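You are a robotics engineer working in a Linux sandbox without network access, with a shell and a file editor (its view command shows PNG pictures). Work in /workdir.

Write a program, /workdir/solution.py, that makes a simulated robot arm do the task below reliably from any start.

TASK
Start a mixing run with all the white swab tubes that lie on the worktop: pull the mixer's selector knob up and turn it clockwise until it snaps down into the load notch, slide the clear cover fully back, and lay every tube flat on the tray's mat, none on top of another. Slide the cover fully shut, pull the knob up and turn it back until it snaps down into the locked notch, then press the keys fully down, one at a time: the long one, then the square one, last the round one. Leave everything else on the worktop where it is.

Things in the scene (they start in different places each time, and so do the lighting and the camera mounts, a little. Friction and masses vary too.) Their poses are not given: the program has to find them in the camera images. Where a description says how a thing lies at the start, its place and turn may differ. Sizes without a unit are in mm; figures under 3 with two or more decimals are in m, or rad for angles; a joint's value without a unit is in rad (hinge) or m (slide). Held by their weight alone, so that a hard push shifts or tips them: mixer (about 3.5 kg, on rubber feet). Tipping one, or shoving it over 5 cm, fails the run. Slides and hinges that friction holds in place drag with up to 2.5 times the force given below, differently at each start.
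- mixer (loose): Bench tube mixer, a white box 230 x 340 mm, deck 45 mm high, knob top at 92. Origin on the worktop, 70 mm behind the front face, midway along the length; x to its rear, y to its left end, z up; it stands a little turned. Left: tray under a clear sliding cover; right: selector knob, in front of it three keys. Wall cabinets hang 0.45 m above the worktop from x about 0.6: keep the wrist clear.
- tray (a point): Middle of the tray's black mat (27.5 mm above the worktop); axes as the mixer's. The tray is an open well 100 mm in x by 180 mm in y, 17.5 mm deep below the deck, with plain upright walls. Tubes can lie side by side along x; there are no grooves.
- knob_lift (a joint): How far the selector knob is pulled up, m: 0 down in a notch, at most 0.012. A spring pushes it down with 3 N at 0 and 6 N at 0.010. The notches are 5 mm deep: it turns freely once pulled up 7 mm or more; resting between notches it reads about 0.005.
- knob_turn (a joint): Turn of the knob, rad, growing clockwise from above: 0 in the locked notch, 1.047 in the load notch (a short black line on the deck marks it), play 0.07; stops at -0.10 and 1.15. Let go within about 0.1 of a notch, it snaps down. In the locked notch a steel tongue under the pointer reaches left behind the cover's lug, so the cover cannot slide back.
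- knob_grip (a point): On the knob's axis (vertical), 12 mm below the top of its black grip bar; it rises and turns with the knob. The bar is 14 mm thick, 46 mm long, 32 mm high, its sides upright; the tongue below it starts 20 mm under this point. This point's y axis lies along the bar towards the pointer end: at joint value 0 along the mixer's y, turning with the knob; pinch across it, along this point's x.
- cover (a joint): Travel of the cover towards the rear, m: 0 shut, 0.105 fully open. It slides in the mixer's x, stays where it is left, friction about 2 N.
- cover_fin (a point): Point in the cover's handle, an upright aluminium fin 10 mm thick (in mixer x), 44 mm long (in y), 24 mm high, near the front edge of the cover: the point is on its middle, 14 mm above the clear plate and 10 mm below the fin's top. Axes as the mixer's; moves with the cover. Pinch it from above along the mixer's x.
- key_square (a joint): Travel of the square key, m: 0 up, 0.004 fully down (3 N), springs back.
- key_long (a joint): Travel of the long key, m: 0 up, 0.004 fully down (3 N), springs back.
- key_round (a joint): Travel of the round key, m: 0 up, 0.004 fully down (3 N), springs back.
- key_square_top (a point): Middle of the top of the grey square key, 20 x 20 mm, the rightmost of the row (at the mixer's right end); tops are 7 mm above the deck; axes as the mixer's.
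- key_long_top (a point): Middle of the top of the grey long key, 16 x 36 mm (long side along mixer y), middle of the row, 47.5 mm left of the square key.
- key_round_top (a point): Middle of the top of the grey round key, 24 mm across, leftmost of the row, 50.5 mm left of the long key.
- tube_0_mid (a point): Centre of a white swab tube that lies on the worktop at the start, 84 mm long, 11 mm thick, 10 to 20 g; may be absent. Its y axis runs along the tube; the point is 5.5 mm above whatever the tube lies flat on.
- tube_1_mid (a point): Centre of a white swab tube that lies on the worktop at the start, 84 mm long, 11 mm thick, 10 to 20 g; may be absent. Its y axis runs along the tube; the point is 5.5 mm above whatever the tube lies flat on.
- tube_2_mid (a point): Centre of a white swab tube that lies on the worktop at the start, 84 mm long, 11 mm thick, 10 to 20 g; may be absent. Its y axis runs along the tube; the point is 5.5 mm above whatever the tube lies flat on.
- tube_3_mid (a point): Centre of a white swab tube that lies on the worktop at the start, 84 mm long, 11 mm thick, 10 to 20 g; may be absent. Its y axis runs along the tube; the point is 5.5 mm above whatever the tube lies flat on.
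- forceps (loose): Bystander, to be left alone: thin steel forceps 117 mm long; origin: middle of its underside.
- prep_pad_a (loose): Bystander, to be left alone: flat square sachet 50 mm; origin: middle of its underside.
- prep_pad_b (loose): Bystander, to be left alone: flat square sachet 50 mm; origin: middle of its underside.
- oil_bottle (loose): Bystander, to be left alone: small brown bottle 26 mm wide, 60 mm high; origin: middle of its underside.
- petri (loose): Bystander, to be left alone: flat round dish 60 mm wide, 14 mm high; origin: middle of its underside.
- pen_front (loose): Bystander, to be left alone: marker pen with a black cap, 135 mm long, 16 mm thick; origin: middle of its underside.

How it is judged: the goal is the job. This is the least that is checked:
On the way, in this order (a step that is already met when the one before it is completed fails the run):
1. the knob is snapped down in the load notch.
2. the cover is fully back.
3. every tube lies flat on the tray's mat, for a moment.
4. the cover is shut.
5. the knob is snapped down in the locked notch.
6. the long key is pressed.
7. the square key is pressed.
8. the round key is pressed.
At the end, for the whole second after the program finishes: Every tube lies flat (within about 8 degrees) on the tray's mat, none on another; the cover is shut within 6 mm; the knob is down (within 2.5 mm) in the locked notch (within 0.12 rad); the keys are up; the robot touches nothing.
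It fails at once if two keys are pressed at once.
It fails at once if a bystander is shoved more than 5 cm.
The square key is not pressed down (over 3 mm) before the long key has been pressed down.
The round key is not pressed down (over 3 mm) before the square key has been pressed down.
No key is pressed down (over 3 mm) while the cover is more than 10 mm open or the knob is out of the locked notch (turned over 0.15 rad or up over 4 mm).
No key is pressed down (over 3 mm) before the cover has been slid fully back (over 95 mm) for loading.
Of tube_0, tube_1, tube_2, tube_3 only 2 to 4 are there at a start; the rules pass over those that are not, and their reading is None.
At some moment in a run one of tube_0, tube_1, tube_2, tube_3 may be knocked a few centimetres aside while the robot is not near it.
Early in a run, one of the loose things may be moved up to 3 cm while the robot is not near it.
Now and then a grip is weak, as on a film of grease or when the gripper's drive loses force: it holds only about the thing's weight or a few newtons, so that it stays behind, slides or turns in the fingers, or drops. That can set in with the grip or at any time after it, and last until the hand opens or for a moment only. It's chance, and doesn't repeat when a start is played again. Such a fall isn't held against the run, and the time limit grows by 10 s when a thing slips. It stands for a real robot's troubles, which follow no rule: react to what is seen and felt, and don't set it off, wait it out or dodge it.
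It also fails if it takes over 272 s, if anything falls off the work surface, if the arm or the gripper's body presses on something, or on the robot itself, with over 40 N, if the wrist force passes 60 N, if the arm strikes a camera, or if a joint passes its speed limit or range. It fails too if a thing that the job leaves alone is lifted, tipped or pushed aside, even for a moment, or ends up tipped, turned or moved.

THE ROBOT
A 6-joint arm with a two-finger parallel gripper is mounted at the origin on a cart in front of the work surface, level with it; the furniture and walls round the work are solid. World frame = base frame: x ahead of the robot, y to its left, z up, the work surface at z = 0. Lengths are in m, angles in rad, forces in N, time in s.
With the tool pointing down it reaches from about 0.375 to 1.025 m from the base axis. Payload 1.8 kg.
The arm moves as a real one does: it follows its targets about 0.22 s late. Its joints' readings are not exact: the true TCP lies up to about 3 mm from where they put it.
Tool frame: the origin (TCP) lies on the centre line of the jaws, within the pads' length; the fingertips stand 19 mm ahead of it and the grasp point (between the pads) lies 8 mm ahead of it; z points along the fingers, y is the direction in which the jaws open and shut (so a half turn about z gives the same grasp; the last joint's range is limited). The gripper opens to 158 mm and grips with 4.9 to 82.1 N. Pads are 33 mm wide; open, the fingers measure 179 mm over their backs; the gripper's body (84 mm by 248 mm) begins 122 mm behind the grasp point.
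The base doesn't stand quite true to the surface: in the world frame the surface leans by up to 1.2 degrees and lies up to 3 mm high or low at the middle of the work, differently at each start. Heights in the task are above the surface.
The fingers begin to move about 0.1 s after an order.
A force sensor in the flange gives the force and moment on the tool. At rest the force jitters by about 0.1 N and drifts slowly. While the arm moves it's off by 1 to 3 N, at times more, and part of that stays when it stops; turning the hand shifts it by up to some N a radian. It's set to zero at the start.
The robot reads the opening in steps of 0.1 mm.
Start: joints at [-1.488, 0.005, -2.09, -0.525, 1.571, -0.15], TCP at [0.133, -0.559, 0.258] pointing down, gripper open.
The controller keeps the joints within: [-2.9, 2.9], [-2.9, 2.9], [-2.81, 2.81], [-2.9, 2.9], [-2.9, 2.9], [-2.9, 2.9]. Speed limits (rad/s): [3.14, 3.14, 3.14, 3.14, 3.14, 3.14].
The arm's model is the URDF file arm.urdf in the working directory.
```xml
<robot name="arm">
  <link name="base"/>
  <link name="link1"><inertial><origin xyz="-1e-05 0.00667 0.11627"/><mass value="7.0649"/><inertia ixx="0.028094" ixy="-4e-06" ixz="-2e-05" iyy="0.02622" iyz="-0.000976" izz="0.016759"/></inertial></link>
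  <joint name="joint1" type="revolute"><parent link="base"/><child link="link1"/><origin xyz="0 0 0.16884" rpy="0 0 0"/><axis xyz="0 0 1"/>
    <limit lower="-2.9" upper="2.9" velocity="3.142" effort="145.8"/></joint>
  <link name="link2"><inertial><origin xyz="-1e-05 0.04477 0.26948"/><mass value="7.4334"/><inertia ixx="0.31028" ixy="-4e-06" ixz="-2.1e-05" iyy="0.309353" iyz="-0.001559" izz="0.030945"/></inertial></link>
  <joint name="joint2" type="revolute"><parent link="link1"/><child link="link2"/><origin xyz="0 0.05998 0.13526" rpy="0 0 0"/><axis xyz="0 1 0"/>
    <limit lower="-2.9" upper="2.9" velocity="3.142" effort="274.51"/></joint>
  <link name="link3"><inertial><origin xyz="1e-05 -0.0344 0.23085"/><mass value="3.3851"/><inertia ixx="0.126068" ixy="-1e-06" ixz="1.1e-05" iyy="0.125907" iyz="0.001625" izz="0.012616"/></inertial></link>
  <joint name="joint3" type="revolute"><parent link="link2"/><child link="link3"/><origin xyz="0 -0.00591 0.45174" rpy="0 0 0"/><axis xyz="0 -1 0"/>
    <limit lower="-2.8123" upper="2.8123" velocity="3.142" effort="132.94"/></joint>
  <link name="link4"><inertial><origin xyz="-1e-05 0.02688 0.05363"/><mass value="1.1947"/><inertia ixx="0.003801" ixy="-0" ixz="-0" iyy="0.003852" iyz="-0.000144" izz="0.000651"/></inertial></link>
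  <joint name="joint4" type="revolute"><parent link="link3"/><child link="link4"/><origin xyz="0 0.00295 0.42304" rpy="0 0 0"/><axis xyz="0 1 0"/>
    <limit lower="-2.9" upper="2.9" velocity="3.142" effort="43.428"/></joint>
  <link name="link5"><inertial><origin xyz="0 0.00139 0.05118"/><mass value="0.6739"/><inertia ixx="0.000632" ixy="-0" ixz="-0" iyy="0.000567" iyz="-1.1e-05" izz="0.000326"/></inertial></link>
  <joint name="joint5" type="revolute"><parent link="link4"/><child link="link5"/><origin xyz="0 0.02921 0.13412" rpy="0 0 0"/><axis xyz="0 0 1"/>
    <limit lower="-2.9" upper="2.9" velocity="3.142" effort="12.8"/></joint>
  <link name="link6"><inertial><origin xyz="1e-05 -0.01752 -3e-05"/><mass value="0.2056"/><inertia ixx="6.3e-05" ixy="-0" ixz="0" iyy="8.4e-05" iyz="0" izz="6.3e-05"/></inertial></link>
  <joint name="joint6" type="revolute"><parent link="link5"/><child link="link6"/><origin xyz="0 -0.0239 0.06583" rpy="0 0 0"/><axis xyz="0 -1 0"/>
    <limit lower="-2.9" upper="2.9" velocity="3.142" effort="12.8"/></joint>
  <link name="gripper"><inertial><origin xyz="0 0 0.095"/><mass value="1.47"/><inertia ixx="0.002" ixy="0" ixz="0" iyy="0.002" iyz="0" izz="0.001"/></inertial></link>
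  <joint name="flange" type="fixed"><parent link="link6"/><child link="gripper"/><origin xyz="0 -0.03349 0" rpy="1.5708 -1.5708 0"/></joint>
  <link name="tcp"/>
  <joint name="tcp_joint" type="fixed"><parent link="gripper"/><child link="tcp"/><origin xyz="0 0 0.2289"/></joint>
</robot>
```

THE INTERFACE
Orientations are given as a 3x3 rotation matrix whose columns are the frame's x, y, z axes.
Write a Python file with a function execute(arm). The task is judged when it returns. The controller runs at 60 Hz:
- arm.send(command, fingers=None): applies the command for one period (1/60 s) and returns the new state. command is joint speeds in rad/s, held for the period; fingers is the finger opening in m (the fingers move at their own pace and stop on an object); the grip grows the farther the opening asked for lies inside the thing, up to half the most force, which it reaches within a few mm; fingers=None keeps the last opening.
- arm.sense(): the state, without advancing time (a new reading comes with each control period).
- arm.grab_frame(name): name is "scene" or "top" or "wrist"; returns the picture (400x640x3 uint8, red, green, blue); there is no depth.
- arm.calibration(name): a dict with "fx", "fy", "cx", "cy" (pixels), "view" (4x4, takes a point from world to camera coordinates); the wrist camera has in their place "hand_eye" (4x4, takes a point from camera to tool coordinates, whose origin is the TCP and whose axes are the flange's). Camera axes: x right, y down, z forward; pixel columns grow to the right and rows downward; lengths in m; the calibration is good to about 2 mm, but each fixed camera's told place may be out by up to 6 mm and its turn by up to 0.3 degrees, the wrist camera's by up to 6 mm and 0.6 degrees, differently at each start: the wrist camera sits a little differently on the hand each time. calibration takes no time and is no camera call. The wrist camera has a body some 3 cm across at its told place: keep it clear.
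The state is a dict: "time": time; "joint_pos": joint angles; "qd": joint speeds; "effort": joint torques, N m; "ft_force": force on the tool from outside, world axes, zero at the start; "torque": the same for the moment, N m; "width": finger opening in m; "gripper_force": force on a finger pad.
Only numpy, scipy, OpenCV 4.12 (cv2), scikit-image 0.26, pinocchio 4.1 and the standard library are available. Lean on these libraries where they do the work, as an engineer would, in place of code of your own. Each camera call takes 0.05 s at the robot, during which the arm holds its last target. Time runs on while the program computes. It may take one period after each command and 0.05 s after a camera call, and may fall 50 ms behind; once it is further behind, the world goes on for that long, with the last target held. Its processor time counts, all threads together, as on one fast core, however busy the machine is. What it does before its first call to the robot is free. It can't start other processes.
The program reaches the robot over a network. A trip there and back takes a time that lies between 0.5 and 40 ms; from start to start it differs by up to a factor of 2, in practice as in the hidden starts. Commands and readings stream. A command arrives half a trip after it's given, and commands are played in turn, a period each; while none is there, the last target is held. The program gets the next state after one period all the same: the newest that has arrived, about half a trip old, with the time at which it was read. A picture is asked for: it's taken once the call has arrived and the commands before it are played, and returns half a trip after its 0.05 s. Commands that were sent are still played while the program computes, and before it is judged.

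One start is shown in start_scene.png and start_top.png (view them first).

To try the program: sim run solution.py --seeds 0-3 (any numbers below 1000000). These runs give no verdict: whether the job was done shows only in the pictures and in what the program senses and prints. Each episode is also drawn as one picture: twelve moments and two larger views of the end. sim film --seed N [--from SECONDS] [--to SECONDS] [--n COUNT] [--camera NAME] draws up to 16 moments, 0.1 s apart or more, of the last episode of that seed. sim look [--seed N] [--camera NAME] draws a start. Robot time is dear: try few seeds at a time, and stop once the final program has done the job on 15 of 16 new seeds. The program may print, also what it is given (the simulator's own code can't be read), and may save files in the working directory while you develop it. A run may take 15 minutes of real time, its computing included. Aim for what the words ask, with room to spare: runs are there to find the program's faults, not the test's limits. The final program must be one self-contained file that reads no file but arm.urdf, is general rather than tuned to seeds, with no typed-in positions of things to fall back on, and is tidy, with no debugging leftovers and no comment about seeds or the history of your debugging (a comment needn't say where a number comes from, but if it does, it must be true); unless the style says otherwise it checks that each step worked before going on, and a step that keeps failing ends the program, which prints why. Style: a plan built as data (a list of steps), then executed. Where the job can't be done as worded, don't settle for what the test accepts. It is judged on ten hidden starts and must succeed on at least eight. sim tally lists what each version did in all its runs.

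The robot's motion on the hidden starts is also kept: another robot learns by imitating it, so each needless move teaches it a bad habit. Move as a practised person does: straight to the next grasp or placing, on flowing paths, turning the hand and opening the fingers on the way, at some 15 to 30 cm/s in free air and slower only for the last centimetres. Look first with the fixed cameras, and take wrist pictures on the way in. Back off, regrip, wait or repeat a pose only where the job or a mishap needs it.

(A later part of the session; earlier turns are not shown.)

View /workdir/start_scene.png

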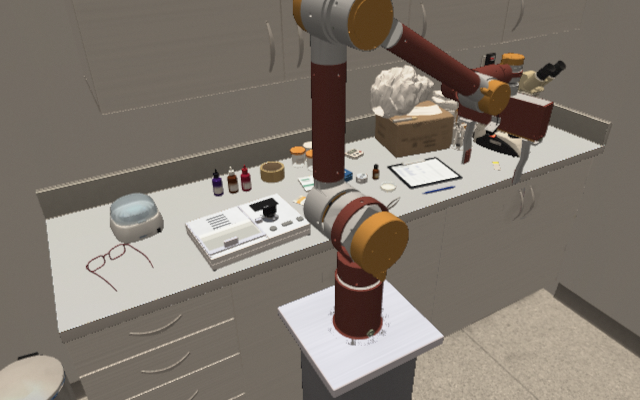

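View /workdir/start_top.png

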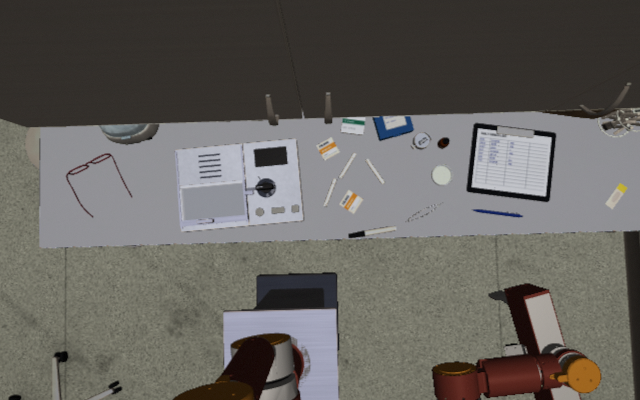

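```bash
cd /workdir; cat > solution.py <<'E'
"""Load the swab tubes into the bench mixer and start a run.

The top camera finds the mixer and the tubes roughly; the wrist camera, calibrated on the
finger pads, refines them on the way in. Unless said otherwise, places are in the mixer's
frame, in metres.
"""
from collections import deque, namedtuple
from pathlib import Path

import cv2
import numpy as np
import pinocchio as pin
from scipy.optimize import least_squares

cv2.setNumThreads(1)

# ---- Robot ----
URDF = next(p for p in (Path("arm.urdf"), Path("/workdir/arm.urdf")) if p.exists())
START_JOINTS = np.array([-1.488, 0.005, -2.09, -0.525, 1.571, -0.15])
DT = 1 / 60
TIP = 0.019                # fingertips ahead of the TCP
FAST, NEAR, SLOW, CREEP = 0.28, 0.12, 0.06, 0.010     # m/s
ACCEL = 0.8                # m/s^2
TURN_LEVER = 0.16          # path length that one radian of hand turn counts for
MAX_JOINT_SPEED = 2.6
SHUTTER_AGE = 0.05         # a picture is this much older than the state that follows it
BUMP_FORCE = 16.0          # a change of force this large within half a second is a collision

# ---- Heights of the TCP ----
CABINET_Z = 0.110          # highest at which the wrist passes under the wall cabinets
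CABINET_X = 0.555          # world x from which on that limit holds
LOW_Z = 0.105              # fingertips clear everything but the knob
HIGH_Z = 0.130             # fingertips clear the knob too

# ---- Mixer ----
DECK_Z, MAT_Z, KEY_Z, KNOB_TOP_Z = 0.045, 0.0275, 0.052, 0.092
BODY = (-0.070, 0.160, -0.170, 0.170)       # x from, x to, y from, y to
WELL = (-0.050, 0.050, -0.015, 0.165)
KNOB = np.array([0.030, -0.075])
KNOB_GRIP_Z, KNOB_LIFT, KNOB_BAR = 0.088, 0.0095, 0.014
LOCKED, LOAD = 0.0, 1.047
FIN = np.array([-0.047, 0.095])
FIN_GRIP_Z, FIN_THICK = 0.074, 0.010
SHUT, OPEN = 0.0, 0.105
KEYS = {"long": (-0.0353, -0.1027), "square": (-0.0353, -0.1502), "round": (-0.0353, -0.0522)}
KEY_TRAVEL = 0.004
SLOTS = (0.132, 0.094, 0.056, 0.018)        # y of the tubes in the tray, farthest first
ACROSS = np.pi / 2                          # hand yaw that pinches along the mixer's x

# ---- Tubes ----
TUBE_LENGTH, TUBE_THICK = 0.084, 0.011
TIP_GAP = 0.0015           # fingertips above whatever the tube lies on

ATTEMPTS = 5


class StepFailed(Exception):
    """A step did not work out; it may be tried again."""


# ======================================== Geometry ========================================

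def twist(v):
    """Transform made of a shift v[:3] and a rotation vector v[3:]."""
    T = np.eye(4)
    T[:3, :3], T[:3, 3] = pin.exp3(np.asarray(v[3:], float)), v[:3]
    return T


def planar(x, y, yaw, z=0.0):
    return twist([x, y, z, 0, 0, yaw])


def apply(T, points):
    return np.asarray(points) @ T[:3, :3].T + T[:3, 3]


def heading(angle):
    return np.array([np.cos(angle), np.sin(angle)])


def wrap_half(angle):
    """The same undirected line, as an angle within a quarter turn of zero."""
    return (angle + np.pi / 2) % np.pi - np.pi / 2


def inside(xy, box, margin=0.0):
    x, y = np.asarray(xy)[..., 0], np.asarray(xy)[..., 1]
    return (x > box[0] - margin) & (x < box[1] + margin) & (y > box[2] - margin) & (y < box[3] + margin)


# An outline is an array of rows (x, y, z, tangent x, y, z). Seen from the camera it runs
# counter-clockwise round its shape.

def polygon(corners, counts, trim=0.15):
    corners, rows = np.asarray(corners, float), []
    for a, b, n in zip(corners, np.roll(corners, -1, 0), counts):
        points = np.linspace(a + trim * (b - a), b - trim * (b - a), n)
        rows.append(np.c_[points, np.tile((b - a) / np.linalg.norm(b - a), (n, 1))])
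    return np.vstack(rows)


def rectangle(x, y, z, dx, dy, nx, ny, trim=0.15):
    signs = ((-1, -1), (1, -1), (1, 1), (-1, 1))
    return polygon([(x + i * dx / 2, y + j * dy / 2, z) for i, j in signs], (nx, ny, nx, ny), trim)


def circle(x, y, z, radius, n):
    c, s = heading(np.arange(n) * 2 * np.pi / n)
    return np.c_[x + radius * c, y + radius * s, np.full(n, z), -s, c, np.zeros(n)]


# Dark shapes on the mixer's deck: display, vents and dial, then the keys.
MARKS = np.vstack([rectangle(0.115, -0.095, 0.0453, 0.050, 0.090, 10, 16),
                   *(rectangle(0.1048 + 0.015 * k, 0.0751, 0.0453, 0.004, 0.060, 0, 6) for k in range(-2, 3)),
                   *(rectangle(0.1048 + 0.015 * k, 0.0751, 0.0453, 0.004, 0.060, 1, 0, 0.5) for k in range(-2, 3)),
                   circle(*KNOB, 0.0457, 0.027, 32)])
KEY_MARKS = np.vstack([circle(*KEYS["round"], KEY_Z, 0.0114, 16),
                       rectangle(*KEYS["long"], KEY_Z, 0.0147, 0.0347, 3, 6, 0.25),
                       rectangle(*KEYS["square"], KEY_Z, 0.0187, 0.0187, 3, 3, 0.25)])


def outward(outline):
    return np.c_[outline[:, 4], -outline[:, 3]]


def mixer_outline(eye):
    """The deck's marks as seen from `eye`: a key's near side shows down to the deck."""
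    keys = KEY_MARKS.copy()
    keys[np.sum((eye[:2] - keys[:, :2]) * outward(keys), axis=1) > 0, 2] = DECK_Z
    return np.vstack([MARKS, keys])


def pad_outline(width):
    """Silhouette of the two red pads of a wide open hand, in the tool frame."""
    half, root, rows = 0.01455, -0.0241, []
    for side in (-1, 1):
        face, back = side * (width / 2 + 0.0006), side * (width / 2 + 0.0028)
        pad = polygon([(-half, back, root), (half, back, root), (half, back, TIP),
                       (half, face, TIP), (-half, face, TIP), (-half, face, root)], (14, 14, 0, 14, 14, 0))
        pad[:, 3:] *= side
        rows.append(pad)
    return np.vstack(rows)


# ========================================= Vision =========================================

class View:
    """A picture, with the transform from the frame we work in to the camera."""

    def __init__(self, image, calibration, to_camera, hidden=None):
        self.image, self.calibration, self.to_camera = image, calibration, to_camera
        self.grey = cv2.cvtColor(image.astype(np.float32), cv2.COLOR_RGB2GRAY)
        self.hidden = np.zeros(image.shape[:2], np.uint8) if hidden is None else hidden
        c = calibration
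        self.K = np.array([[c["fx"], 0, c["cx"]], [0, c["fy"], c["cy"]], [0, 0, 1]])

    @property
    def eye(self):
        return np.linalg.inv(self.to_camera)[:3, 3]

    def project(self, points, to_camera=None):
        p = apply(self.to_camera if to_camera is None else to_camera, points) @ self.K.T
        return p[..., :2] / p[..., 2:]

    def sample(self, points):
        """Grey values at an (n, m, 3) array of points."""
        return cv2.remap(self.grey, self.project(points).astype(np.float32), None, cv2.INTER_LINEAR,
                         borderMode=cv2.BORDER_REPLICATE)

    def plane(self, box, z, step, frame=np.eye(4)):
        """Grey map of a level plane (rows along x, columns along y) and where it is visible."""
        grid = np.array([[0, step, box[0]], [step, 0, box[2]], [0, 0, z], [0, 0, 1]])
        H = self.K @ (self.to_camera @ frame)[:3] @ grid
        size = (round((box[3] - box[2]) / step) + 1, round((box[1] - box[0]) / step) + 1)
        grey = cv2.warpPerspective(self.grey, H, size, flags=cv2.INTER_LINEAR | cv2.WARP_INVERSE_MAP,
                                   borderMode=cv2.BORDER_REPLICATE)
        seen = cv2.warpPerspective(1 - self.hidden, H, size, flags=cv2.INTER_NEAREST | cv2.WARP_INVERSE_MAP)
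        return grey, seen > 0

    def edges(self, values, outline, to_camera, reach, least):
        """Look `reach` pixels either side of an outline for the steepest outward rise of `values`.

        Returns the edge pixels, their normals, and which of them rise by `least` or more.
        """
        at = self.project(outline[:, :3], to_camera)
        along = self.project(outline[:, :3] + 1e-4 * outline[:, 3:], to_camera) - at
        along /= np.linalg.norm(along, axis=1, keepdims=True)
        normal = np.c_[-along[:, 1], along[:, 0]]
        steps = np.arange(-reach - 1, reach + 1.01, 0.5)
        line = at[:, None] + steps[:, None] * normal[:, None]
        profile = sum(cv2.remap(values, (line + k * along[:, None]).astype(np.float32), None, cv2.INTER_CUBIC,
                                borderMode=cv2.BORDER_REPLICATE) for k in (-1, 0, 1)) / 3
        rise = profile[:, 2:] - profile[:, :-2]
        best = rise[:, 1:-1].argmax(axis=1) + 1
        before, peak, after = (rise[np.arange(len(at)), best + k] for k in (-1, 0, 1))
        offset = steps[best + 1] + 0.25 * (before - after) / np.minimum(before - 2 * peak + after, -1e-6)
        found = at + np.clip(offset, -reach - 1, reach + 1)[:, None] * normal
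        hidden = cv2.remap(self.hidden, found[None].astype(np.float32), None, cv2.INTER_NEAREST, borderValue=1)[0]
        return found, normal, (peak >= least) & (peak > before) & (peak > after) & (hidden == 0)

    def fit(self, values, outline, pose_of, covariance, reaches, least):
        """Fit the parameters x of pose_of(x), an outline-to-camera transform, to the picture.

        The prior is zero with the given covariance. Returns x, its new covariance and the
        number of outline points that agree.
        """
        x = np.zeros(len(covariance))
        whiten = np.linalg.inv(np.linalg.cholesky(covariance))
        for reach in reaches:
            found, normal, good = self.edges(values, outline, pose_of(x), reach, least)
            points, found, normal, pixel = outline[good, :3], found[good], normal[good], reach / 4

            def residuals(x):
                miss = np.sum((self.project(points, pose_of(x)) - found) * normal, axis=1)
                return np.r_[miss / pixel, whiten @ x / 2]

            result = least_squares(residuals, x, loss="cauchy", x_scale=1e-3, xtol=1e-2, ftol=1e-3, max_nfev=6)
            x = result.x
        agree = int(np.sum(np.abs(result.fun[:len(points)]) * pixel < 0.7))
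        return x, np.linalg.inv(result.jac.T @ result.jac + 0.75 * whiten.T @ whiten), agree


def search_mixer(view, box, yaws, step):
    """Template search for the deck's marks. Returns the mixer's pose in the view's frame."""
    marks = np.vstack([MARKS, KEY_MARKS])
    area = (box[0] + BODY[0] - 0.06, box[1] + BODY[1] + 0.06, box[2] + BODY[2] - 0.04, box[3] + BODY[3] + 0.04)
    grey, seen = view.plane(area, DECK_Z, step)
    grey = np.log(cv2.GaussianBlur(grey, (0, 0), 0.7) + 10)
    slopes = [np.clip(cv2.Sobel(grey, cv2.CV_32F, *d), -1, 1) * seen for d in ((0, 1), (1, 0))]
    slopes = cv2.GaussianBlur(cv2.merge(slopes), (0, 0), 0.7)
    corner = np.array([BODY[0] - 0.06, BODY[2] - 0.04])
    shape = (round((BODY[1] - BODY[0] + 0.12) / step), round((BODY[3] - BODY[2] + 0.08) / step), 2)
    best = (-np.inf, None)
    for yaw in yaws:
        turn = planar(0, 0, yaw)[:2, :2]
        cells = np.round((marks[:, :2] @ turn.T - corner) / step).astype(int)
        template = np.zeros(shape, np.float32)
        np.add.at(template, tuple(cells.T), outward(marks) @ turn.T)
        _, score, _, (column, row) = cv2.minMaxLoc(cv2.matchTemplate(slopes, template, cv2.TM_CCORR))
        if score > best[0]:
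            best = (score, planar(box[0] + row * step, box[2] + column * step, yaw))
    return best[1]


class Sight:
    """The cameras, and a running joint estimate of the wrist camera's mount and the mixer's pose."""

    MOUNT_SIGMA = [0.004] * 3 + [0.006] * 3
    MOVED_SIGMA = [0.01, 0.01, 0.0, 0.0, 0.0, 0.03]
    ARM_SIGMA = [0.001, 0.001, 0.0005, 0.0008, 0.0008, 0.002]     # the arm's error between two pictures

    def __init__(self, robot):
        self.robot, self.arm = robot, robot.arm
        self.top_calibration = self.arm.calibration("top")
        self.wrist_calibration = self.arm.calibration("wrist")
        self.mount = np.array(self.wrist_calibration["hand_eye"], float)
        self.mixer = np.eye(4)
        self.covariance = np.diag(np.square(self.MOUNT_SIGMA + [0.01, 0.01, 0.005, 0.015, 0.015, 0.03]))

    def top(self):
        return View(self.arm.grab_frame("top"), self.top_calibration, self.top_calibration["view"] @ self.mixer)

    def wrist(self):
        """A wrist picture in the mixer's frame, the hand masked out. It remembers the tool's pose."""
        image, tool = self.robot.wrist_picture()
        view = View(image, self.wrist_calibration, np.linalg.inv(tool @ self.mount) @ self.mixer)
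        view.tool = tool
        half = self.robot.width / 2
        profiles = (((0, 0.020), (0.011, 0.020), (0, -0.028), (0.013, -0.028)),
                    ((0, -0.028), (0.013, -0.028), (0.004, -0.060), (0.027, -0.055), (0.004, -0.114), (0.028, -0.114)))
        solids = [[(x, side * (half + y), z) for x in (-0.018, 0.018) for y, z in profile]
                  for side in (-1, 1) for profile in profiles]
        solids.append([(x, y, -0.114) for x in (-0.1, 0.022) for y in (-0.15, 0.15)])
        for solid in solids:
            pixels = np.round(view.project(solid, np.linalg.inv(self.mount))).astype(np.int32)
            cv2.fillConvexPoly(view.hidden, cv2.convexHull(pixels), 1)
        return view

    def calibrate_mount(self):
        """Place the wrist camera on the hand from how it sees the open pads."""
        view = View(self.arm.grab_frame("wrist"), self.wrist_calibration, np.linalg.inv(self.mount))
        rgb = view.image.astype(np.float32)
        not_red = cv2.GaussianBlur(rgb[..., 1] - rgb[..., 0], (0, 0), 0.7)
        outline = pad_outline(self.robot.width)
        x, covariance, agree = view.fit(not_red, outline, lambda x: np.linalg.inv(self.mount @ twist(x)),
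                                        self.covariance[:6, :6], (14, 6, 3, 2), 2.0)
        if agree < 0.4 * len(outline):
            raise StepFailed("the wrist camera does not see the finger pads")
        self.mount = self.mount @ twist(x)
        self.covariance[:6, :6] = covariance

    def refit_top(self, view, reaches):
        """Where the mixer lies in a top view's frame, given that it is near that frame's origin."""
        x, _, agree = view.fit(view.grey, mixer_outline(view.eye), lambda x: view.to_camera @ planar(*x),
                               np.diag(np.square([0.02, 0.02, 0.05])), reaches, 4.0)
        if agree < 40:
            raise StepFailed("the top camera does not see the mixer")
        return planar(*x)

    def find_mixer(self):
        """Search the whole worktop with the top camera. Returns the view, in the mixer's frame."""
        self.mixer = np.eye(4)
        view = self.top()
        self.mixer = search_mixer(view, (0.36, 0.66, -0.25, 0.50), np.arange(-0.45, 0.46, 0.05), 0.004)
        view.to_camera = view.to_camera @ self.mixer
        shift = self.refit_top(view, (3, 2))
        self.mixer, view.to_camera = self.mixer @ shift, view.to_camera @ shift
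        return view

    def track_mixer(self, search=False):
        """Take a wrist picture and update the estimate with it. Returns the view."""
        view = self.wrist()
        if (search or not self.update(view, np.eye(4), self.ARM_SIGMA)) and not self.update(
                view, search_mixer(view, (-0.06, 0.06, -0.06, 0.06), np.arange(-0.16, 0.17, 0.04), 0.003),
                np.add(self.ARM_SIGMA, self.MOVED_SIGMA)):
            raise StepFailed("the wrist camera does not see the mixer")
        return view

    def update(self, view, shift, sigma):
        mixer, from_world = self.mixer @ shift, np.linalg.inv(view.tool)

        def pose_of(x):
            return np.linalg.inv(self.mount @ twist(x[:6])) @ from_world @ mixer @ twist(x[6:])

        prior = self.covariance + np.diag(np.square(np.r_[np.zeros(6), sigma]))
        x, covariance, agree = view.fit(view.grey, mixer_outline(view.eye), pose_of, prior, (6, 2), 4.0)
        if agree < 50:
            return False
        view.to_camera = pose_of(x)
        self.mount, self.mixer, self.covariance = self.mount @ twist(x[:6]), mixer @ twist(x[6:]), covariance
        return True


def read_knob(view):
    """The knob's turn and lift, from the white pointer line on its bar."""
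    def knob_pose(turn, lift):
        return planar(*KNOB, -turn, KNOB_TOP_Z + lift)

    turns = np.arange(-0.2, 1.3, 0.03)
    spine = np.linspace((0, 0.005, 0), (0, 0.019, 0), 8)
    light = [view.sample(np.array([apply(knob_pose(t, 0.002), spine + (dx, 0, 0)) for t in turns])).mean(axis=1)
             for dx in (-0.004, 0, 0.004)]
    guess = turns[np.argmax(light[1] - np.maximum(light[0], light[2]))]
    line = np.vstack([rectangle(0, 0.012, 0, 0.0025, 0.018, 0, 10), rectangle(0, 0.012, 0, 0.0025, 0.018, 3, 0, 0.45)])
    x, _, agree = view.fit(-view.grey, line, lambda x: view.to_camera @ knob_pose(guess + x[0], x[1]),
                           np.diag(np.square([0.2, 0.01])), (4, 2), 4.0)
    if agree < 14:
        raise StepFailed("the knob's pointer cannot be seen")
    return guess + x[0], x[1]


Tube = namedtuple("Tube", "centre angle")      # centre (x, y, z) and direction of its axis


def dots(offsets, step):
    """A small mask with a dot at each (x, y) offset."""
    cells = np.round(np.asarray(offsets) / step).astype(int)
    radius = np.abs(cells).max()
    mask = np.zeros((2 * radius + 1,) * 2, np.uint8)
    mask[tuple((cells + radius).T)] = 1
    return mask


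def find_tubes(view, box, floor):
    """Tubes lying on a level floor: bars of a tube's size, brighter than both their sides."""
    step, z = 0.002, floor + TUBE_THICK / 2
    grey, seen = view.plane(box, z, step)
    grey = cv2.GaussianBlur(np.log(grey + 10), (0, 0), 0.7)
    angles, scores = np.arange(24) * np.pi / 24, []
    for angle in angles:
        along, across = heading(angle), heading(angle + np.pi / 2)
        stroke = dots(np.outer(np.linspace(-0.008, 0.008, 9), along), step).astype(np.float32)
        smooth = cv2.filter2D(grey, -1, stroke / stroke.sum())
        ridge = (smooth - cv2.dilate(smooth, dots(np.outer((-0.0095, 0.0095), across), step))) * seen
        scores.append(cv2.erode(ridge, dots(np.outer((-0.03, -0.01, 0.01, 0.03), along), step),
                                borderType=cv2.BORDER_CONSTANT, borderValue=0))
    scores = np.array(scores)
    score, tubes = scores.max(axis=0), []
    for _ in range(16):
        _, peak, _, (column, row) = cv2.minMaxLoc(score)
        if peak < 0.02:
            break
        angle = angles[scores[:, row, column].argmax()]
        reach = np.round(heading(angle)[::-1] * 0.03 / step).astype(int)
        cv2.line(score, (column, row) - reach, (column, row) + reach, 0, 7)
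        tube = measure_tube(view, Tube(np.array([box[0] + row * step, box[2] + column * step, z]), angle))
        if tube and all(np.linalg.norm(tube.centre - other.centre) > 0.008 for other in tubes):
            tubes.append(tube)
    return tubes


def half_crossings(profile, positions, core):
    """Where a bright profile falls half way to its surroundings, on either side of `core`."""
    middle, top = len(profile) // 2, np.median(profile[np.abs(positions) <= core])
    ends = []
    for part in (slice(middle, None, -1), slice(middle, None)):
        values, places = profile[part], positions[part]
        level = (top + max(values.min(), np.median(values[-len(values) // 4:]) if values[-1] < top else 0)) / 2
        below = np.flatnonzero((values < level) & (np.abs(places) >= core))
        if not below.size or below[0] == 0:
            return None
        i = below[0]
        ends.append(np.interp(level, values[[i, i - 1]], places[[i, i - 1]]))
    return ends


def measure_tube(view, tube):
    """Refine a rough tube from its brightness profiles; None if the thing has not a tube's size."""
    u, v = np.arange(-0.064, 0.0641, 0.0005), np.arange(-0.012, 0.0121, 0.0005)
    grid = np.stack([*np.meshgrid(u, v, indexing="ij"), np.zeros((len(u), len(v)))], axis=-1)
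    for _ in range(2):
        frame = planar(*tube.centre[:2], tube.angle, tube.centre[2])
        patch = view.sample(apply(frame, grid))
        sides = [half_crossings(patch[np.abs(u - at) < 0.012].mean(axis=0), v, 0.001) for at in (-0.02, 0.02)]
        ends = half_crossings(patch[:, np.abs(v) < 0.0026].mean(axis=1), u, 0.028)
        if ends is None or None in sides:
            return None
        near, far = np.mean(sides, axis=1)
        tube = Tube(apply(frame, [np.mean(ends), (near + far) / 2, 0]), wrap_half(tube.angle + (far - near) / 0.04))
    length, thick = ends[1] - ends[0], np.mean(np.diff(sides))
    spine = patch[:, len(v) // 2]
    has_black_cap = any(spine[np.abs(u - end - 0.008 * np.sign(end)) < 0.004].mean() < 0.4 * patch[np.abs(u) < 0.03, 0].mean()
                        for end in ends)
    DEBUG("bar", tube.centre.round(3), round(length * 1000, 1), round(thick * 1000, 1), has_black_cap)
    if abs(length - TUBE_LENGTH) > 0.008 or not 0.005 < thick < 0.014 or (has_black_cap and length > 0.087):
        return None
    return tube


def survey_tray(view):
    """Bright patches on the mat as (number of tubes, y from, y to)."""
    step, inset = 0.001, 0.003
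    box = (WELL[0] + inset, WELL[1] - inset - 0.004, WELL[2] + inset, WELL[3] - inset)
    grey, seen = view.plane(box, MAT_Z + TUBE_THICK / 2, step)
    return grey, seen


def DEBUG(*a):
    pass


# ========================================= Motion =========================================

# A pose is (x, y, z, yaw, lean about x, lean about y) in the world, the tool pointing down.
# A Via is a corner of a path: `speed` and `fingers` hold on the way to it, and the corner is
# rounded from `blend` before it to `blend` after it.
Via = namedtuple("Via", "pose speed blend fingers", defaults=(FAST, 0.03, None))
METRIC = np.array([1, 1, 1, TURN_LEVER, TURN_LEVER, TURN_LEVER])


def rotation(pose):
    c, s = heading(pose[3])
    return pin.exp3(np.array([pose[4], pose[5], 0.0])) @ np.array([[c, s, 0], [s, -c, 0], [0, 0, -1]])


def trajectory(start, vias):
    """One pose per control period along the rounded path, and the index of the via it heads for."""
    corners = np.array([start] + [via.pose for via in vias]) * METRIC
    legs = np.diff(corners, axis=0)
    lengths = np.maximum(np.linalg.norm(legs, axis=1), 1e-9)
    points, leg_of, here = [], [], corners[0]
    for i, via in enumerate(vias):
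        corner, last = corners[i + 1], i == len(vias) - 1
        before = 0 if last else min(via.blend / lengths[i], 0.5)
        after = np.zeros(6) if last else legs[i + 1] * min(via.blend / lengths[i + 1], 0.5)
        entry = corner - legs[i] * before
        points.append(np.linspace(here, entry, 40, endpoint=last))
        leg_of += [i] * 40
        if not last:
            here, t = corner + after, np.linspace(0, 1, 24, endpoint=False)[:, None]
            points.append((1 - t) ** 2 * entry + 2 * t * (1 - t) * corner + t ** 2 * here)
            leg_of += [i] * 12 + [i + 1] * 12
    points, leg_of = np.vstack(points), np.array(leg_of)
    keep = np.r_[True, np.linalg.norm(np.diff(points, axis=0), axis=1) > 1e-8]
    points, leg_of = points[keep], leg_of[keep]
    if len(points) < 3:
        return corners[-1:] / METRIC, [len(vias) - 1]
    chords = np.diff(points, axis=0)
    ds = np.linalg.norm(chords, axis=1)
    s = np.r_[0, np.cumsum(ds)]
    bend = np.linalg.norm(np.diff(chords / ds[:, None], axis=0), axis=1) * 2 / (ds[1:] + ds[:-1])
    limit = np.array([via.speed for via in vias])[leg_of] ** 2
    limit = np.r_[0, np.minimum(limit[1:-1], ACCEL / (bend + 1e-9)), 0]
    rising = 2 * ACCEL * s + np.minimum.accumulate(limit - 2 * ACCEL * s)
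    falling = -2 * ACCEL * s + np.minimum.accumulate((limit + 2 * ACCEL * s)[::-1])[::-1]
    speed = np.sqrt(np.maximum(np.minimum(rising, falling), 0))
    times = np.r_[0, np.cumsum(2 * ds / (speed[1:] + speed[:-1]))]
    ticks = np.arange(1, np.ceil(times[-1] / DT) + 1) * DT
    poses = np.array([np.interp(ticks, times, column) for column in points.T]).T / METRIC
    return poses, leg_of[np.minimum(np.searchsorted(times, ticks), len(times) - 1)]


class Robot:
    """Cartesian moves with a force guard."""

    def __init__(self, arm):
        self.model = pin.buildModelFromUrdf(str(URDF))
        self.data, self.tcp = self.model.createData(), self.model.getFrameId("tcp")
        self.arm, self.state = arm, arm.sense()
        self.joints = START_JOINTS.copy()       # the controller's target, which our speeds add to
        tool = self.forward(self.joints)
        self.target = np.r_[tool[:3, 3], np.arctan2(tool[1, 0], tool[0, 0]), 0, 0]
        self.wrenches = deque([np.r_[self.state["ft_force"], self.state["torque"]]] * 30, 30)

    def forward(self, joints):
        pin.framesForwardKinematics(self.model, self.data, np.asarray(joints, float))
        return self.data.oMf[self.tcp].homogeneous.copy()

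    @property
    def position(self):
        return self.forward(self.state["joint_pos"])[:3, 3]

    @property
    def yaw(self):
        tool = self.forward(self.state["joint_pos"])
        return self.target[3] + wrap_half(np.arctan2(tool[1, 0], tool[0, 0]) - self.target[3])

    @property
    def width(self):
        return self.state["width"]

    def wrench(self, periods=3):
        """Force and moment, averaged over the last periods."""
        return np.mean(list(self.wrenches)[-periods:], axis=0)

    def tick(self, pose=None, fingers=None):
        """One control period, heading for a pose or holding the last."""
        if pose is not None:
            self.target = np.array(pose)
            self.target[2] = min(pose[2], CABINET_Z + 0.004 + max(0, CABINET_X - pose[0]))
        joints, wanted = self.joints.copy(), rotation(self.target)
        for _ in range(2):
            tool = self.forward(joints)
            error = np.r_[self.target[:3] - tool[:3, 3], pin.log3(wanted @ tool[:3, :3].T)]
            J = pin.computeFrameJacobian(self.model, self.data, joints, self.tcp, pin.LOCAL_WORLD_ALIGNED)
            joints += np.linalg.solve(J, error)
        limit = self.model.upperPositionLimit - 0.03
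        speeds = (np.clip(joints, -limit, limit) - self.joints) / DT
        speeds /= max(1, np.abs(speeds).max() / MAX_JOINT_SPEED)
        self.joints += speeds * DT
        self.state = self.arm.send(speeds, fingers)
        self.wrenches.append(np.r_[self.state["ft_force"], self.state["torque"]])

    def halt(self):
        """Bring the target back to where the lagging arm really is."""
        self.tick(np.r_[self.position, self.yaw, self.target[4:]])

    def guard(self):
        force = self.wrench()[:3]
        if np.linalg.norm(force - self.wrenches[0][:3]) > BUMP_FORCE or np.linalg.norm(force) > 35:
            self.halt()
            self.wrenches.extend([self.wrenches[-1]] * 30)
            raise StepFailed("the hand ran into something")

    def move(self, vias, until=None, settle=None, guarded=True):
        """Follow a path, then wait for the arm to come within `settle` of its end.

        Stops early and returns True as soon as until() holds.
        """
        def ends_early():
            if until and until():
                self.halt()
                return True
            if guarded:
                self.guard()

        for pose, leg in zip(*trajectory(self.target, vias)):
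            self.tick(pose, vias[leg].fingers)
            if ends_early():
                return True
        for _ in range(50 if settle else 0):
            if np.hypot(np.linalg.norm(self.position - self.target[:3]), 0.05 * (self.yaw - self.target[3])) < settle:
                break
            self.tick()
            if ends_early():
                return True
        return False

    def fingers(self, opening):
        """Open or close the fingers and wait until they have stopped."""
        widths = deque(maxlen=4)
        for i in range(60):
            self.tick(fingers=opening)
            widths.append(self.width)
            if i >= 14 and np.ptp(widths) < 0.0004:
                break

    def wait(self, seconds):
        for _ in range(round(seconds / DT)):
            self.tick()

    def wrist_picture(self):
        """A wrist picture and the tool's pose at the moment it was taken."""
        before = self.arm.sense()
        image = self.arm.grab_frame("wrist")
        self.state = after = self.arm.sense()
        span = max(after["time"] - before["time"], 1e-6)
        share = np.clip(1 - SHUTTER_AGE / span, 0, 1)
        return image, self.forward((1 - share) * before["joint_pos"] + share * after["joint_pos"])
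E
cat > tv.py <<'E'
import solution as S, time, sys
from u import *
d=pickle.load(open(glob.glob('d/start*')[0],'rb'))
class A:
    def calibration(s,n): return d[n][0]
    def grab_frame(s,n): return cv2.imread(f'looks/{n}_{s.seed}.png')[...,::-1].copy()
class R: arm=A(); width=.1578
ims=[]
for seed in range(10,34):
    R.arm.seed=seed;s=S.Sight(R);m0=s.mount.copy();bars=[]
    S.DEBUG=lambda *a:bars.append(a[1:])
    t0=time.process_time();s.calibrate_mount();t1=time.process_time();v=s.find_mixer();t2=time.process_time()
    D=np.linalg.inv(m0)@s.mount
    v.to_camera=d['top'][0]['view']
    tubes=S.find_tubes(v,(0.32,0.70,-0.62,0.3),0);t3=time.process_time()
    print(seed,(D[:3,3]*1000).round(1),(S.pin.log3(D[:3,:3].copy())*1000).round(1),s.mixer[:2,3].round(3),np.arctan2(s.mixer[1,0],s.mixer[0,0]).round(2),len(tubes),np.round([t1-t0,t2-t1,t3-t2],3),[(float(b[1]),float(b[2]),int(b[3])) for b in bars])
    im=cv2.resize(v.image,None,fx=1.5,fy=1.5)
    for p in v.project(S.apply(s.mixer,S.MARKS[::2,:3])): cv2.circle(im,tuple((p*1.5).astype(int)),1,(0,255,0),-1)
    for t in tubes:
        e=np.r_[S.heading(t.angle),0]*.042;p=(v.project([t.centre-e,t.centre+e])*1.5).astype(int);cv2.line(im,p[0],p[1],(255,0,0))
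    ims.append(im[150:395,150:770])
print(np.sqrt(np.diag(s.covariance)))
save('m.png',np.vstack([np.hstack(ims[i:i+3]) for i in range(0,24,3)]))
E
OMP_NUM_THREADS=1 python tv.py
```

View /workdir/m.png

```text
10 [ 1.8 -1.2 -3.3] [1.5 1.4 6.9] [0.513 0.123] 0.11 5 [0.347 0.27  0.684] [(79.6, 6.0, 0), (76.9, 5.8, 0), (77.1, 5.9, 0), (79.4, 5.7, 0), (88.6, 7.1, 1), (73.3, 13.2, 0), (59.8, 13.5, 0), (79.4, 13.7, 0), (73.3, 11.3, 0), (63.6, 10.2, 0)]
11 [-1.8 -3.  -2.8] [  2.2 -11.9  -2.5] [0.436 0.188] 0.17 4 [0.044 0.298 0.228] [(76.4, 6.5, 0), (78.2, 6.1, 0), (80.4, 6.1, 0), (94.4, 11.9, 0), (75.4, 6.2, 0), (69.5, 7.1, 0), (63.2, 12.0, 0), (62.7, 9.6, 1), (91.3, 7.7, 1), (73.6, 17.3, 0), (82.6, 13.5, 1), (72.9, 8.6, 0), (60.1, 16.8, 0), (63.5, 17.9, 0)]
12 [-2.1  1.4  4.7] [-1.4  3.1  0.3] [0.449 0.095] 0.05 6 [0.053 0.328 0.111] [(80.6, 7.6, 0), (84.1, 7.2, 0), (87.5, 9.6, 1), (79.4, 7.3, 0), (80.1, 7.2, 0), (77.5, 13.5, 0), (71.3, 9.1, 1), (62.5, 5.9, 0), (78.9, 13.8, 0), (60.3, 16.2, 0), (60.5, 18.6, 0)]
13 [-4.2 -0.5  3.1] [-4.8 -6.2 -0.8] [0.459 0.126] 0.22 2 [0.045 0.293 0.147] [(81.6, 7.0, 0), (83.6, 6.8, 0), (90.2, 9.2, 1), (99.3, 7.1, 0), (61.2, 9.2, 1), (68.0, 7.8, 0), (84.9, 16.9, 0), (62.3, 7.7, 0), (63.6, 15.5, 0), (70.0, 7.8, 0), (60.3, 13.0, 0), (58.6, 12.9, 1)]
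14 [-3.7 -1.7  0.8] [-0.8  2.2  4.8] [0.435 0.104] 0.26 4 [0.036 0.319 0.132] [(91.5, 7.5, 1), (75.3, 9.5, 0), (65.6, 8.1, 0), (60.5, 16.8, 0), (78.1, 13.9, 0), (81.1, 6.0, 0), (81.6, 5.9, 0), (75.3, 5.6, 0), (79.5, 5.8, 0), (59.9, 13.1, 0)]
15 [3.4 0.2 3.9] [ 4.4  2.4 16.3] [0.549 0.066] 0.06 4 [0.048 0.261 0.145] [(73.9, 9.5, 0), (83.2, 8.0, 0), (83.4, 7.6, 0), (90.2, 11.1, 1), (82.7, 7.5, 0), (80.7, 14.6, 0), (84.3, 8.0, 0), (58.7, 13.3, 0), (62.0, 9.5, 1), (72.6, 6.8, 0), (58.5, 13.4, 1), (55.5, 12.9, 0)]
16 [-1.2 -7.1  2.1] [-3.2 -2.1 -8.7] [0.441 0.14 ] 0.12 5 [0.045 0.256 0.169] [(81.0, 7.2, 0), (68.0, 13.0, 0), (56.4, 11.8, 0), (81.9, 7.2, 0), (80.6, 7.1, 0), (86.9, 9.4, 1), (80.1, 7.0, 0), (75.6, 12.6, 0), (72.6, 12.5, 0), (68.9, 9.1, 1)]
17 [-0.7  2.2  5.2] [-5.5 -4.1 -5.4] [0.443 0.113] 0.14 2 [0.067 0.298 0.239] [(82.2, 6.9, 0), (82.9, 7.1, 0), (88.1, 9.1, 1), (75.8, 14.0, 0), (65.5, 9.1, 1), (55.5, 12.9, 0), (105.2, 6.7, 0), (70.0, 14.3, 1), (61.3, 14.6, 0)]
18 [-3.  -3.6  3.5] [-0.7 -0.5 -2.3] [0.443 0.057] 0.07 5 [0.068 0.292 0.129] [(73.1, 10.0, 0), (66.4, 8.1, 0), (76.7, 16.7, 0), (76.4, 5.7, 0), (80.3, 13.4, 0), (59.1, 13.7, 0), (78.7, 5.5, 0), (76.2, 5.5, 0), (65.6, 9.1, 1), (76.6, 5.5, 0), (70.5, 14.5, 1), (89.8, 6.2, 1)]
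19 [ 0.2 -2.4  0.4] [-11.6   2.7  -5. ] [0.438 0.079] 0.08 5 [0.048 0.266 0.253] [(87.4, 8.6, 1), (78.9, 6.7, 0), (78.2, 6.6, 0), (78.6, 6.5, 0), (64.9, 9.3, 1), (55.5, 7.8, 0), (77.1, 7.8, 0), (66.6, 5.9, 0), (104.9, 17.0, 0), (79.2, 12.9, 1), (74.8, 8.2, 0), (58.5, 16.9, 0), (69.3, 17.1, 0)]
20 [-2.3  1.   2.5] [3.  0.7 6.9] [0.434 0.113] 0.18 1 [0.061 0.272 0.141] [(84.1, 17.0, 0), (88.2, 8.6, 1), (80.1, 5.6, 0), (71.0, 6.0, 0), (61.9, 9.0, 1), (57.7, 15.1, 0), (99.1, 14.0, 1), (74.0, 8.8, 0), (57.0, 14.0, 0), (64.8, 12.3, 0)]
21 [-1.   2.2  2.5] [-1.4 -8.1  1.5] [0.491 0.041] 0.05 4 [0.066 0.312 0.262] [(60.3, 4.8, 0), (83.9, 16.0, 0), (80.0, 7.5, 0), (80.5, 7.3, 0), (79.0, 7.2, 0), (88.3, 10.2, 1), (79.0, 7.6, 0), (71.6, 6.5, 0), (58.6, 14.7, 0), (71.9, 14.3, 0), (58.7, 16.3, 0), (74.3, 6.7, 0), (65.5, 9.1, 1)]
22 [-2.  -1.2 -1.8] [-4.3 -4.6  6.4] [0.433 0.171] 0.17 4 [0.07  0.237 0.124] [(80.4, 7.3, 0), (80.7, 7.6, 0), (80.6, 7.5, 0), (80.8, 7.5, 0), (58.9, 14.9, 0), (82.2, 16.7, 0), (87.5, 9.6, 1), (75.7, 8.6, 0), (71.8, 8.5, 0), (74.0, 8.8, 1), (55.5, 14.7, 0)]
23 [-2.1 -1.2  4.5] [ 5.4 -4.3 -3.3] [0.465 0.137] 0.04 5 [0.054 0.228 0.193] [(80.2, 6.4, 0), (79.5, 5.5, 0), (55.5, 11.3, 0), (84.8, 8.5, 0), (77.0, 9.0, 1), (69.3, 8.7, 0), (81.9, 16.6, 0), (87.0, 5.4, 0), (60.7, 5.0, 0), (68.3, 13.6, 0), (61.6, 15.7, 0)]
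24 [ 3.5  4.2 -0.2] [-5.1 -1.9 20.6] [0.453 0.085] 0.15 5 [0.049 0.245 0.15 ] [(81.0, 9.7, 0), (81.9, 8.2, 0), (89.7, 10.6, 1), (83.1, 8.4, 0), (88.3, 17.7, 0), (78.9, 7.2, 0), (62.8, 9.3, 1), (76.3, 7.8, 0), (68.4, 17.1, 0), (58.6, 7.8, 0), (93.1, 7.7, 0)]
25 [ 1.2 -2.6  0.3] [-4.5  4.2  3.7] [0.448 0.132] 0.11 4 [0.047 0.218 0.203] [(80.0, 7.0, 0), (82.0, 7.1, 0), (88.1, 9.3, 1), (57.4, 7.3, 0), (60.6, 8.9, 1), (78.8, 7.2, 0), (59.9, 16.1, 0), (79.5, 12.8, 1), (56.2, 6.6, 0), (67.2, 18.4, 0)]
26 [-1.7 -3.7  0.7] [ 2.2  4.5 -2.9] [0.438 0.196] 0.2 2 [0.054 0.274 0.135] [(81.9, 7.8, 0), (83.0, 7.5, 0), (87.2, 10.3, 1), (59.6, 5.9, 0), (62.4, 8.3, 0), (93.2, 16.8, 0), (61.9, 9.5, 1), (67.6, 12.8, 1), (59.3, 16.5, 0), (65.6, 6.4, 0), (75.1, 12.7, 0), (61.2, 12.0, 0), (55.5, 9.4, 0), (56.6, 8.2, 0)]
27 [-4.3  1.5 -1.4] [-3.1 -8.5  2.7] [0.465 0.16 ] 0.09 4 [0.059 0.263 0.27 ] [(55.5, 13.9, 0), (79.3, 6.3, 0), (80.1, 6.3, 0), (76.6, 6.1, 0), (87.5, 8.2, 1), (60.1, 13.6, 0), (73.6, 9.0, 1), (61.9, 15.7, 0), (78.9, 12.4, 1), (58.6, 5.1, 0)]
28 [ 1.3  2.6 -0.7] [-10.2  -5.    1.1] [0.44  0.075] 0.07 2 [0.062 0.257 0.147] [(72.1, 10.1, 0), (84.1, 6.0, 0), (90.5, 8.7, 1), (80.7, 6.7, 0), (78.1, 17.4, 0), (90.8, 14.0, 1), (99.0, 11.5, 0), (80.3, 17.3, 0), (59.6, 7.2, 0), (61.7, 14.5, 0)]
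29 [-2.3 -2.6  2.3] [ 0.8  0.  11.1] [0.417 0.122] 0.1 6 [0.055 0.293 0.215] [(90.4, 8.1, 1), (82.0, 6.7, 0), (80.9, 6.5, 0), (80.0, 6.5, 0), (80.3, 6.6, 0), (80.4, 17.3, 0), (83.9, 13.3, 0), (65.5, 9.2, 1), (99.0, 7.1, 0), (67.5, 13.7, 1), (76.5, 6.6, 0), (55.5, 11.2, 0), (61.4, 16.4, 0)]
30 [-2.5 -2.8 -2.3] [-8.9  3.2  4.1] [0.457 0.072] 0.16 4 [0.052 0.22  0.122] [(70.0, 10.0, 0), (88.2, 8.2, 1), (81.9, 5.9, 0), (76.7, 6.0, 0), (76.9, 14.5, 0), (85.0, 7.2, 0), (77.9, 9.0, 1), (56.1, 14.1, 0), (61.4, 18.4, 0), (67.1, 13.3, 0)]
31 [-5.2  3.6  1.9] [-0.5 -9.1 -6.9] [0.454 0.133] 0.14 6 [0.043 0.254 0.174] [(84.9, 10.2, 0), (63.5, 12.6, 0), (79.6, 7.3, 0), (81.5, 6.7, 0), (84.3, 17.4, 0), (79.8, 6.9, 0), (83.2, 12.0, 0), (87.1, 9.7, 1), (61.9, 9.3, 1), (57.0, 6.9, 0), (79.1, 13.7, 1)]
32 [-2.3  0.4  3.2] [-1.5  4.7 -5.8] [0.428 0.122] 0.12 4 [0.052 0.29  0.154] [(82.0, 7.9, 0), (82.5, 8.3, 0), (88.7, 10.9, 1), (61.5, 9.3, 1), (63.6, 10.3, 0), (70.6, 7.1, 0), (67.2, 8.4, 0), (81.6, 7.3, 0), (58.1, 6.2, 0), (78.6, 17.9, 0), (90.4, 8.1, 0), (58.6, 13.2, 0)]
33 [-2.8  5.8  1.1] [-4.4  2.7 -4. ] [0.432 0.121] 0.11 4 [0.047 0.283 0.209] [(61.9, 17.2, 0), (80.4, 6.5, 0), (64.7, 13.5, 0), (83.3, 6.8, 0), (68.6, 13.2, 0), (89.1, 9.4, 1), (81.1, 6.6, 0), (72.4, 9.2, 1), (97.5, 8.4, 0), (60.0, 15.6, 0), (80.8, 13.2, 1)]
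[0.0006 0.001  0.0002 0.0048 0.0025 0.0012 0.01   0.01   0.005  0.015  0.015  0.03  ]
/workdir/solution.py:423: RuntimeWarning: Mean of empty slice.
  has_black_cap = any(spine[np.abs(u - end - 0.008 * np.sign(end)) < 0.004].mean() < 0.4 * patch[np.abs(u) < 0.03, 0].mean()
numpy/_core/_methods.py:144: RuntimeWarning: invalid value encountered in divide
  ret = ret.dtype.type(ret / rcount)
```

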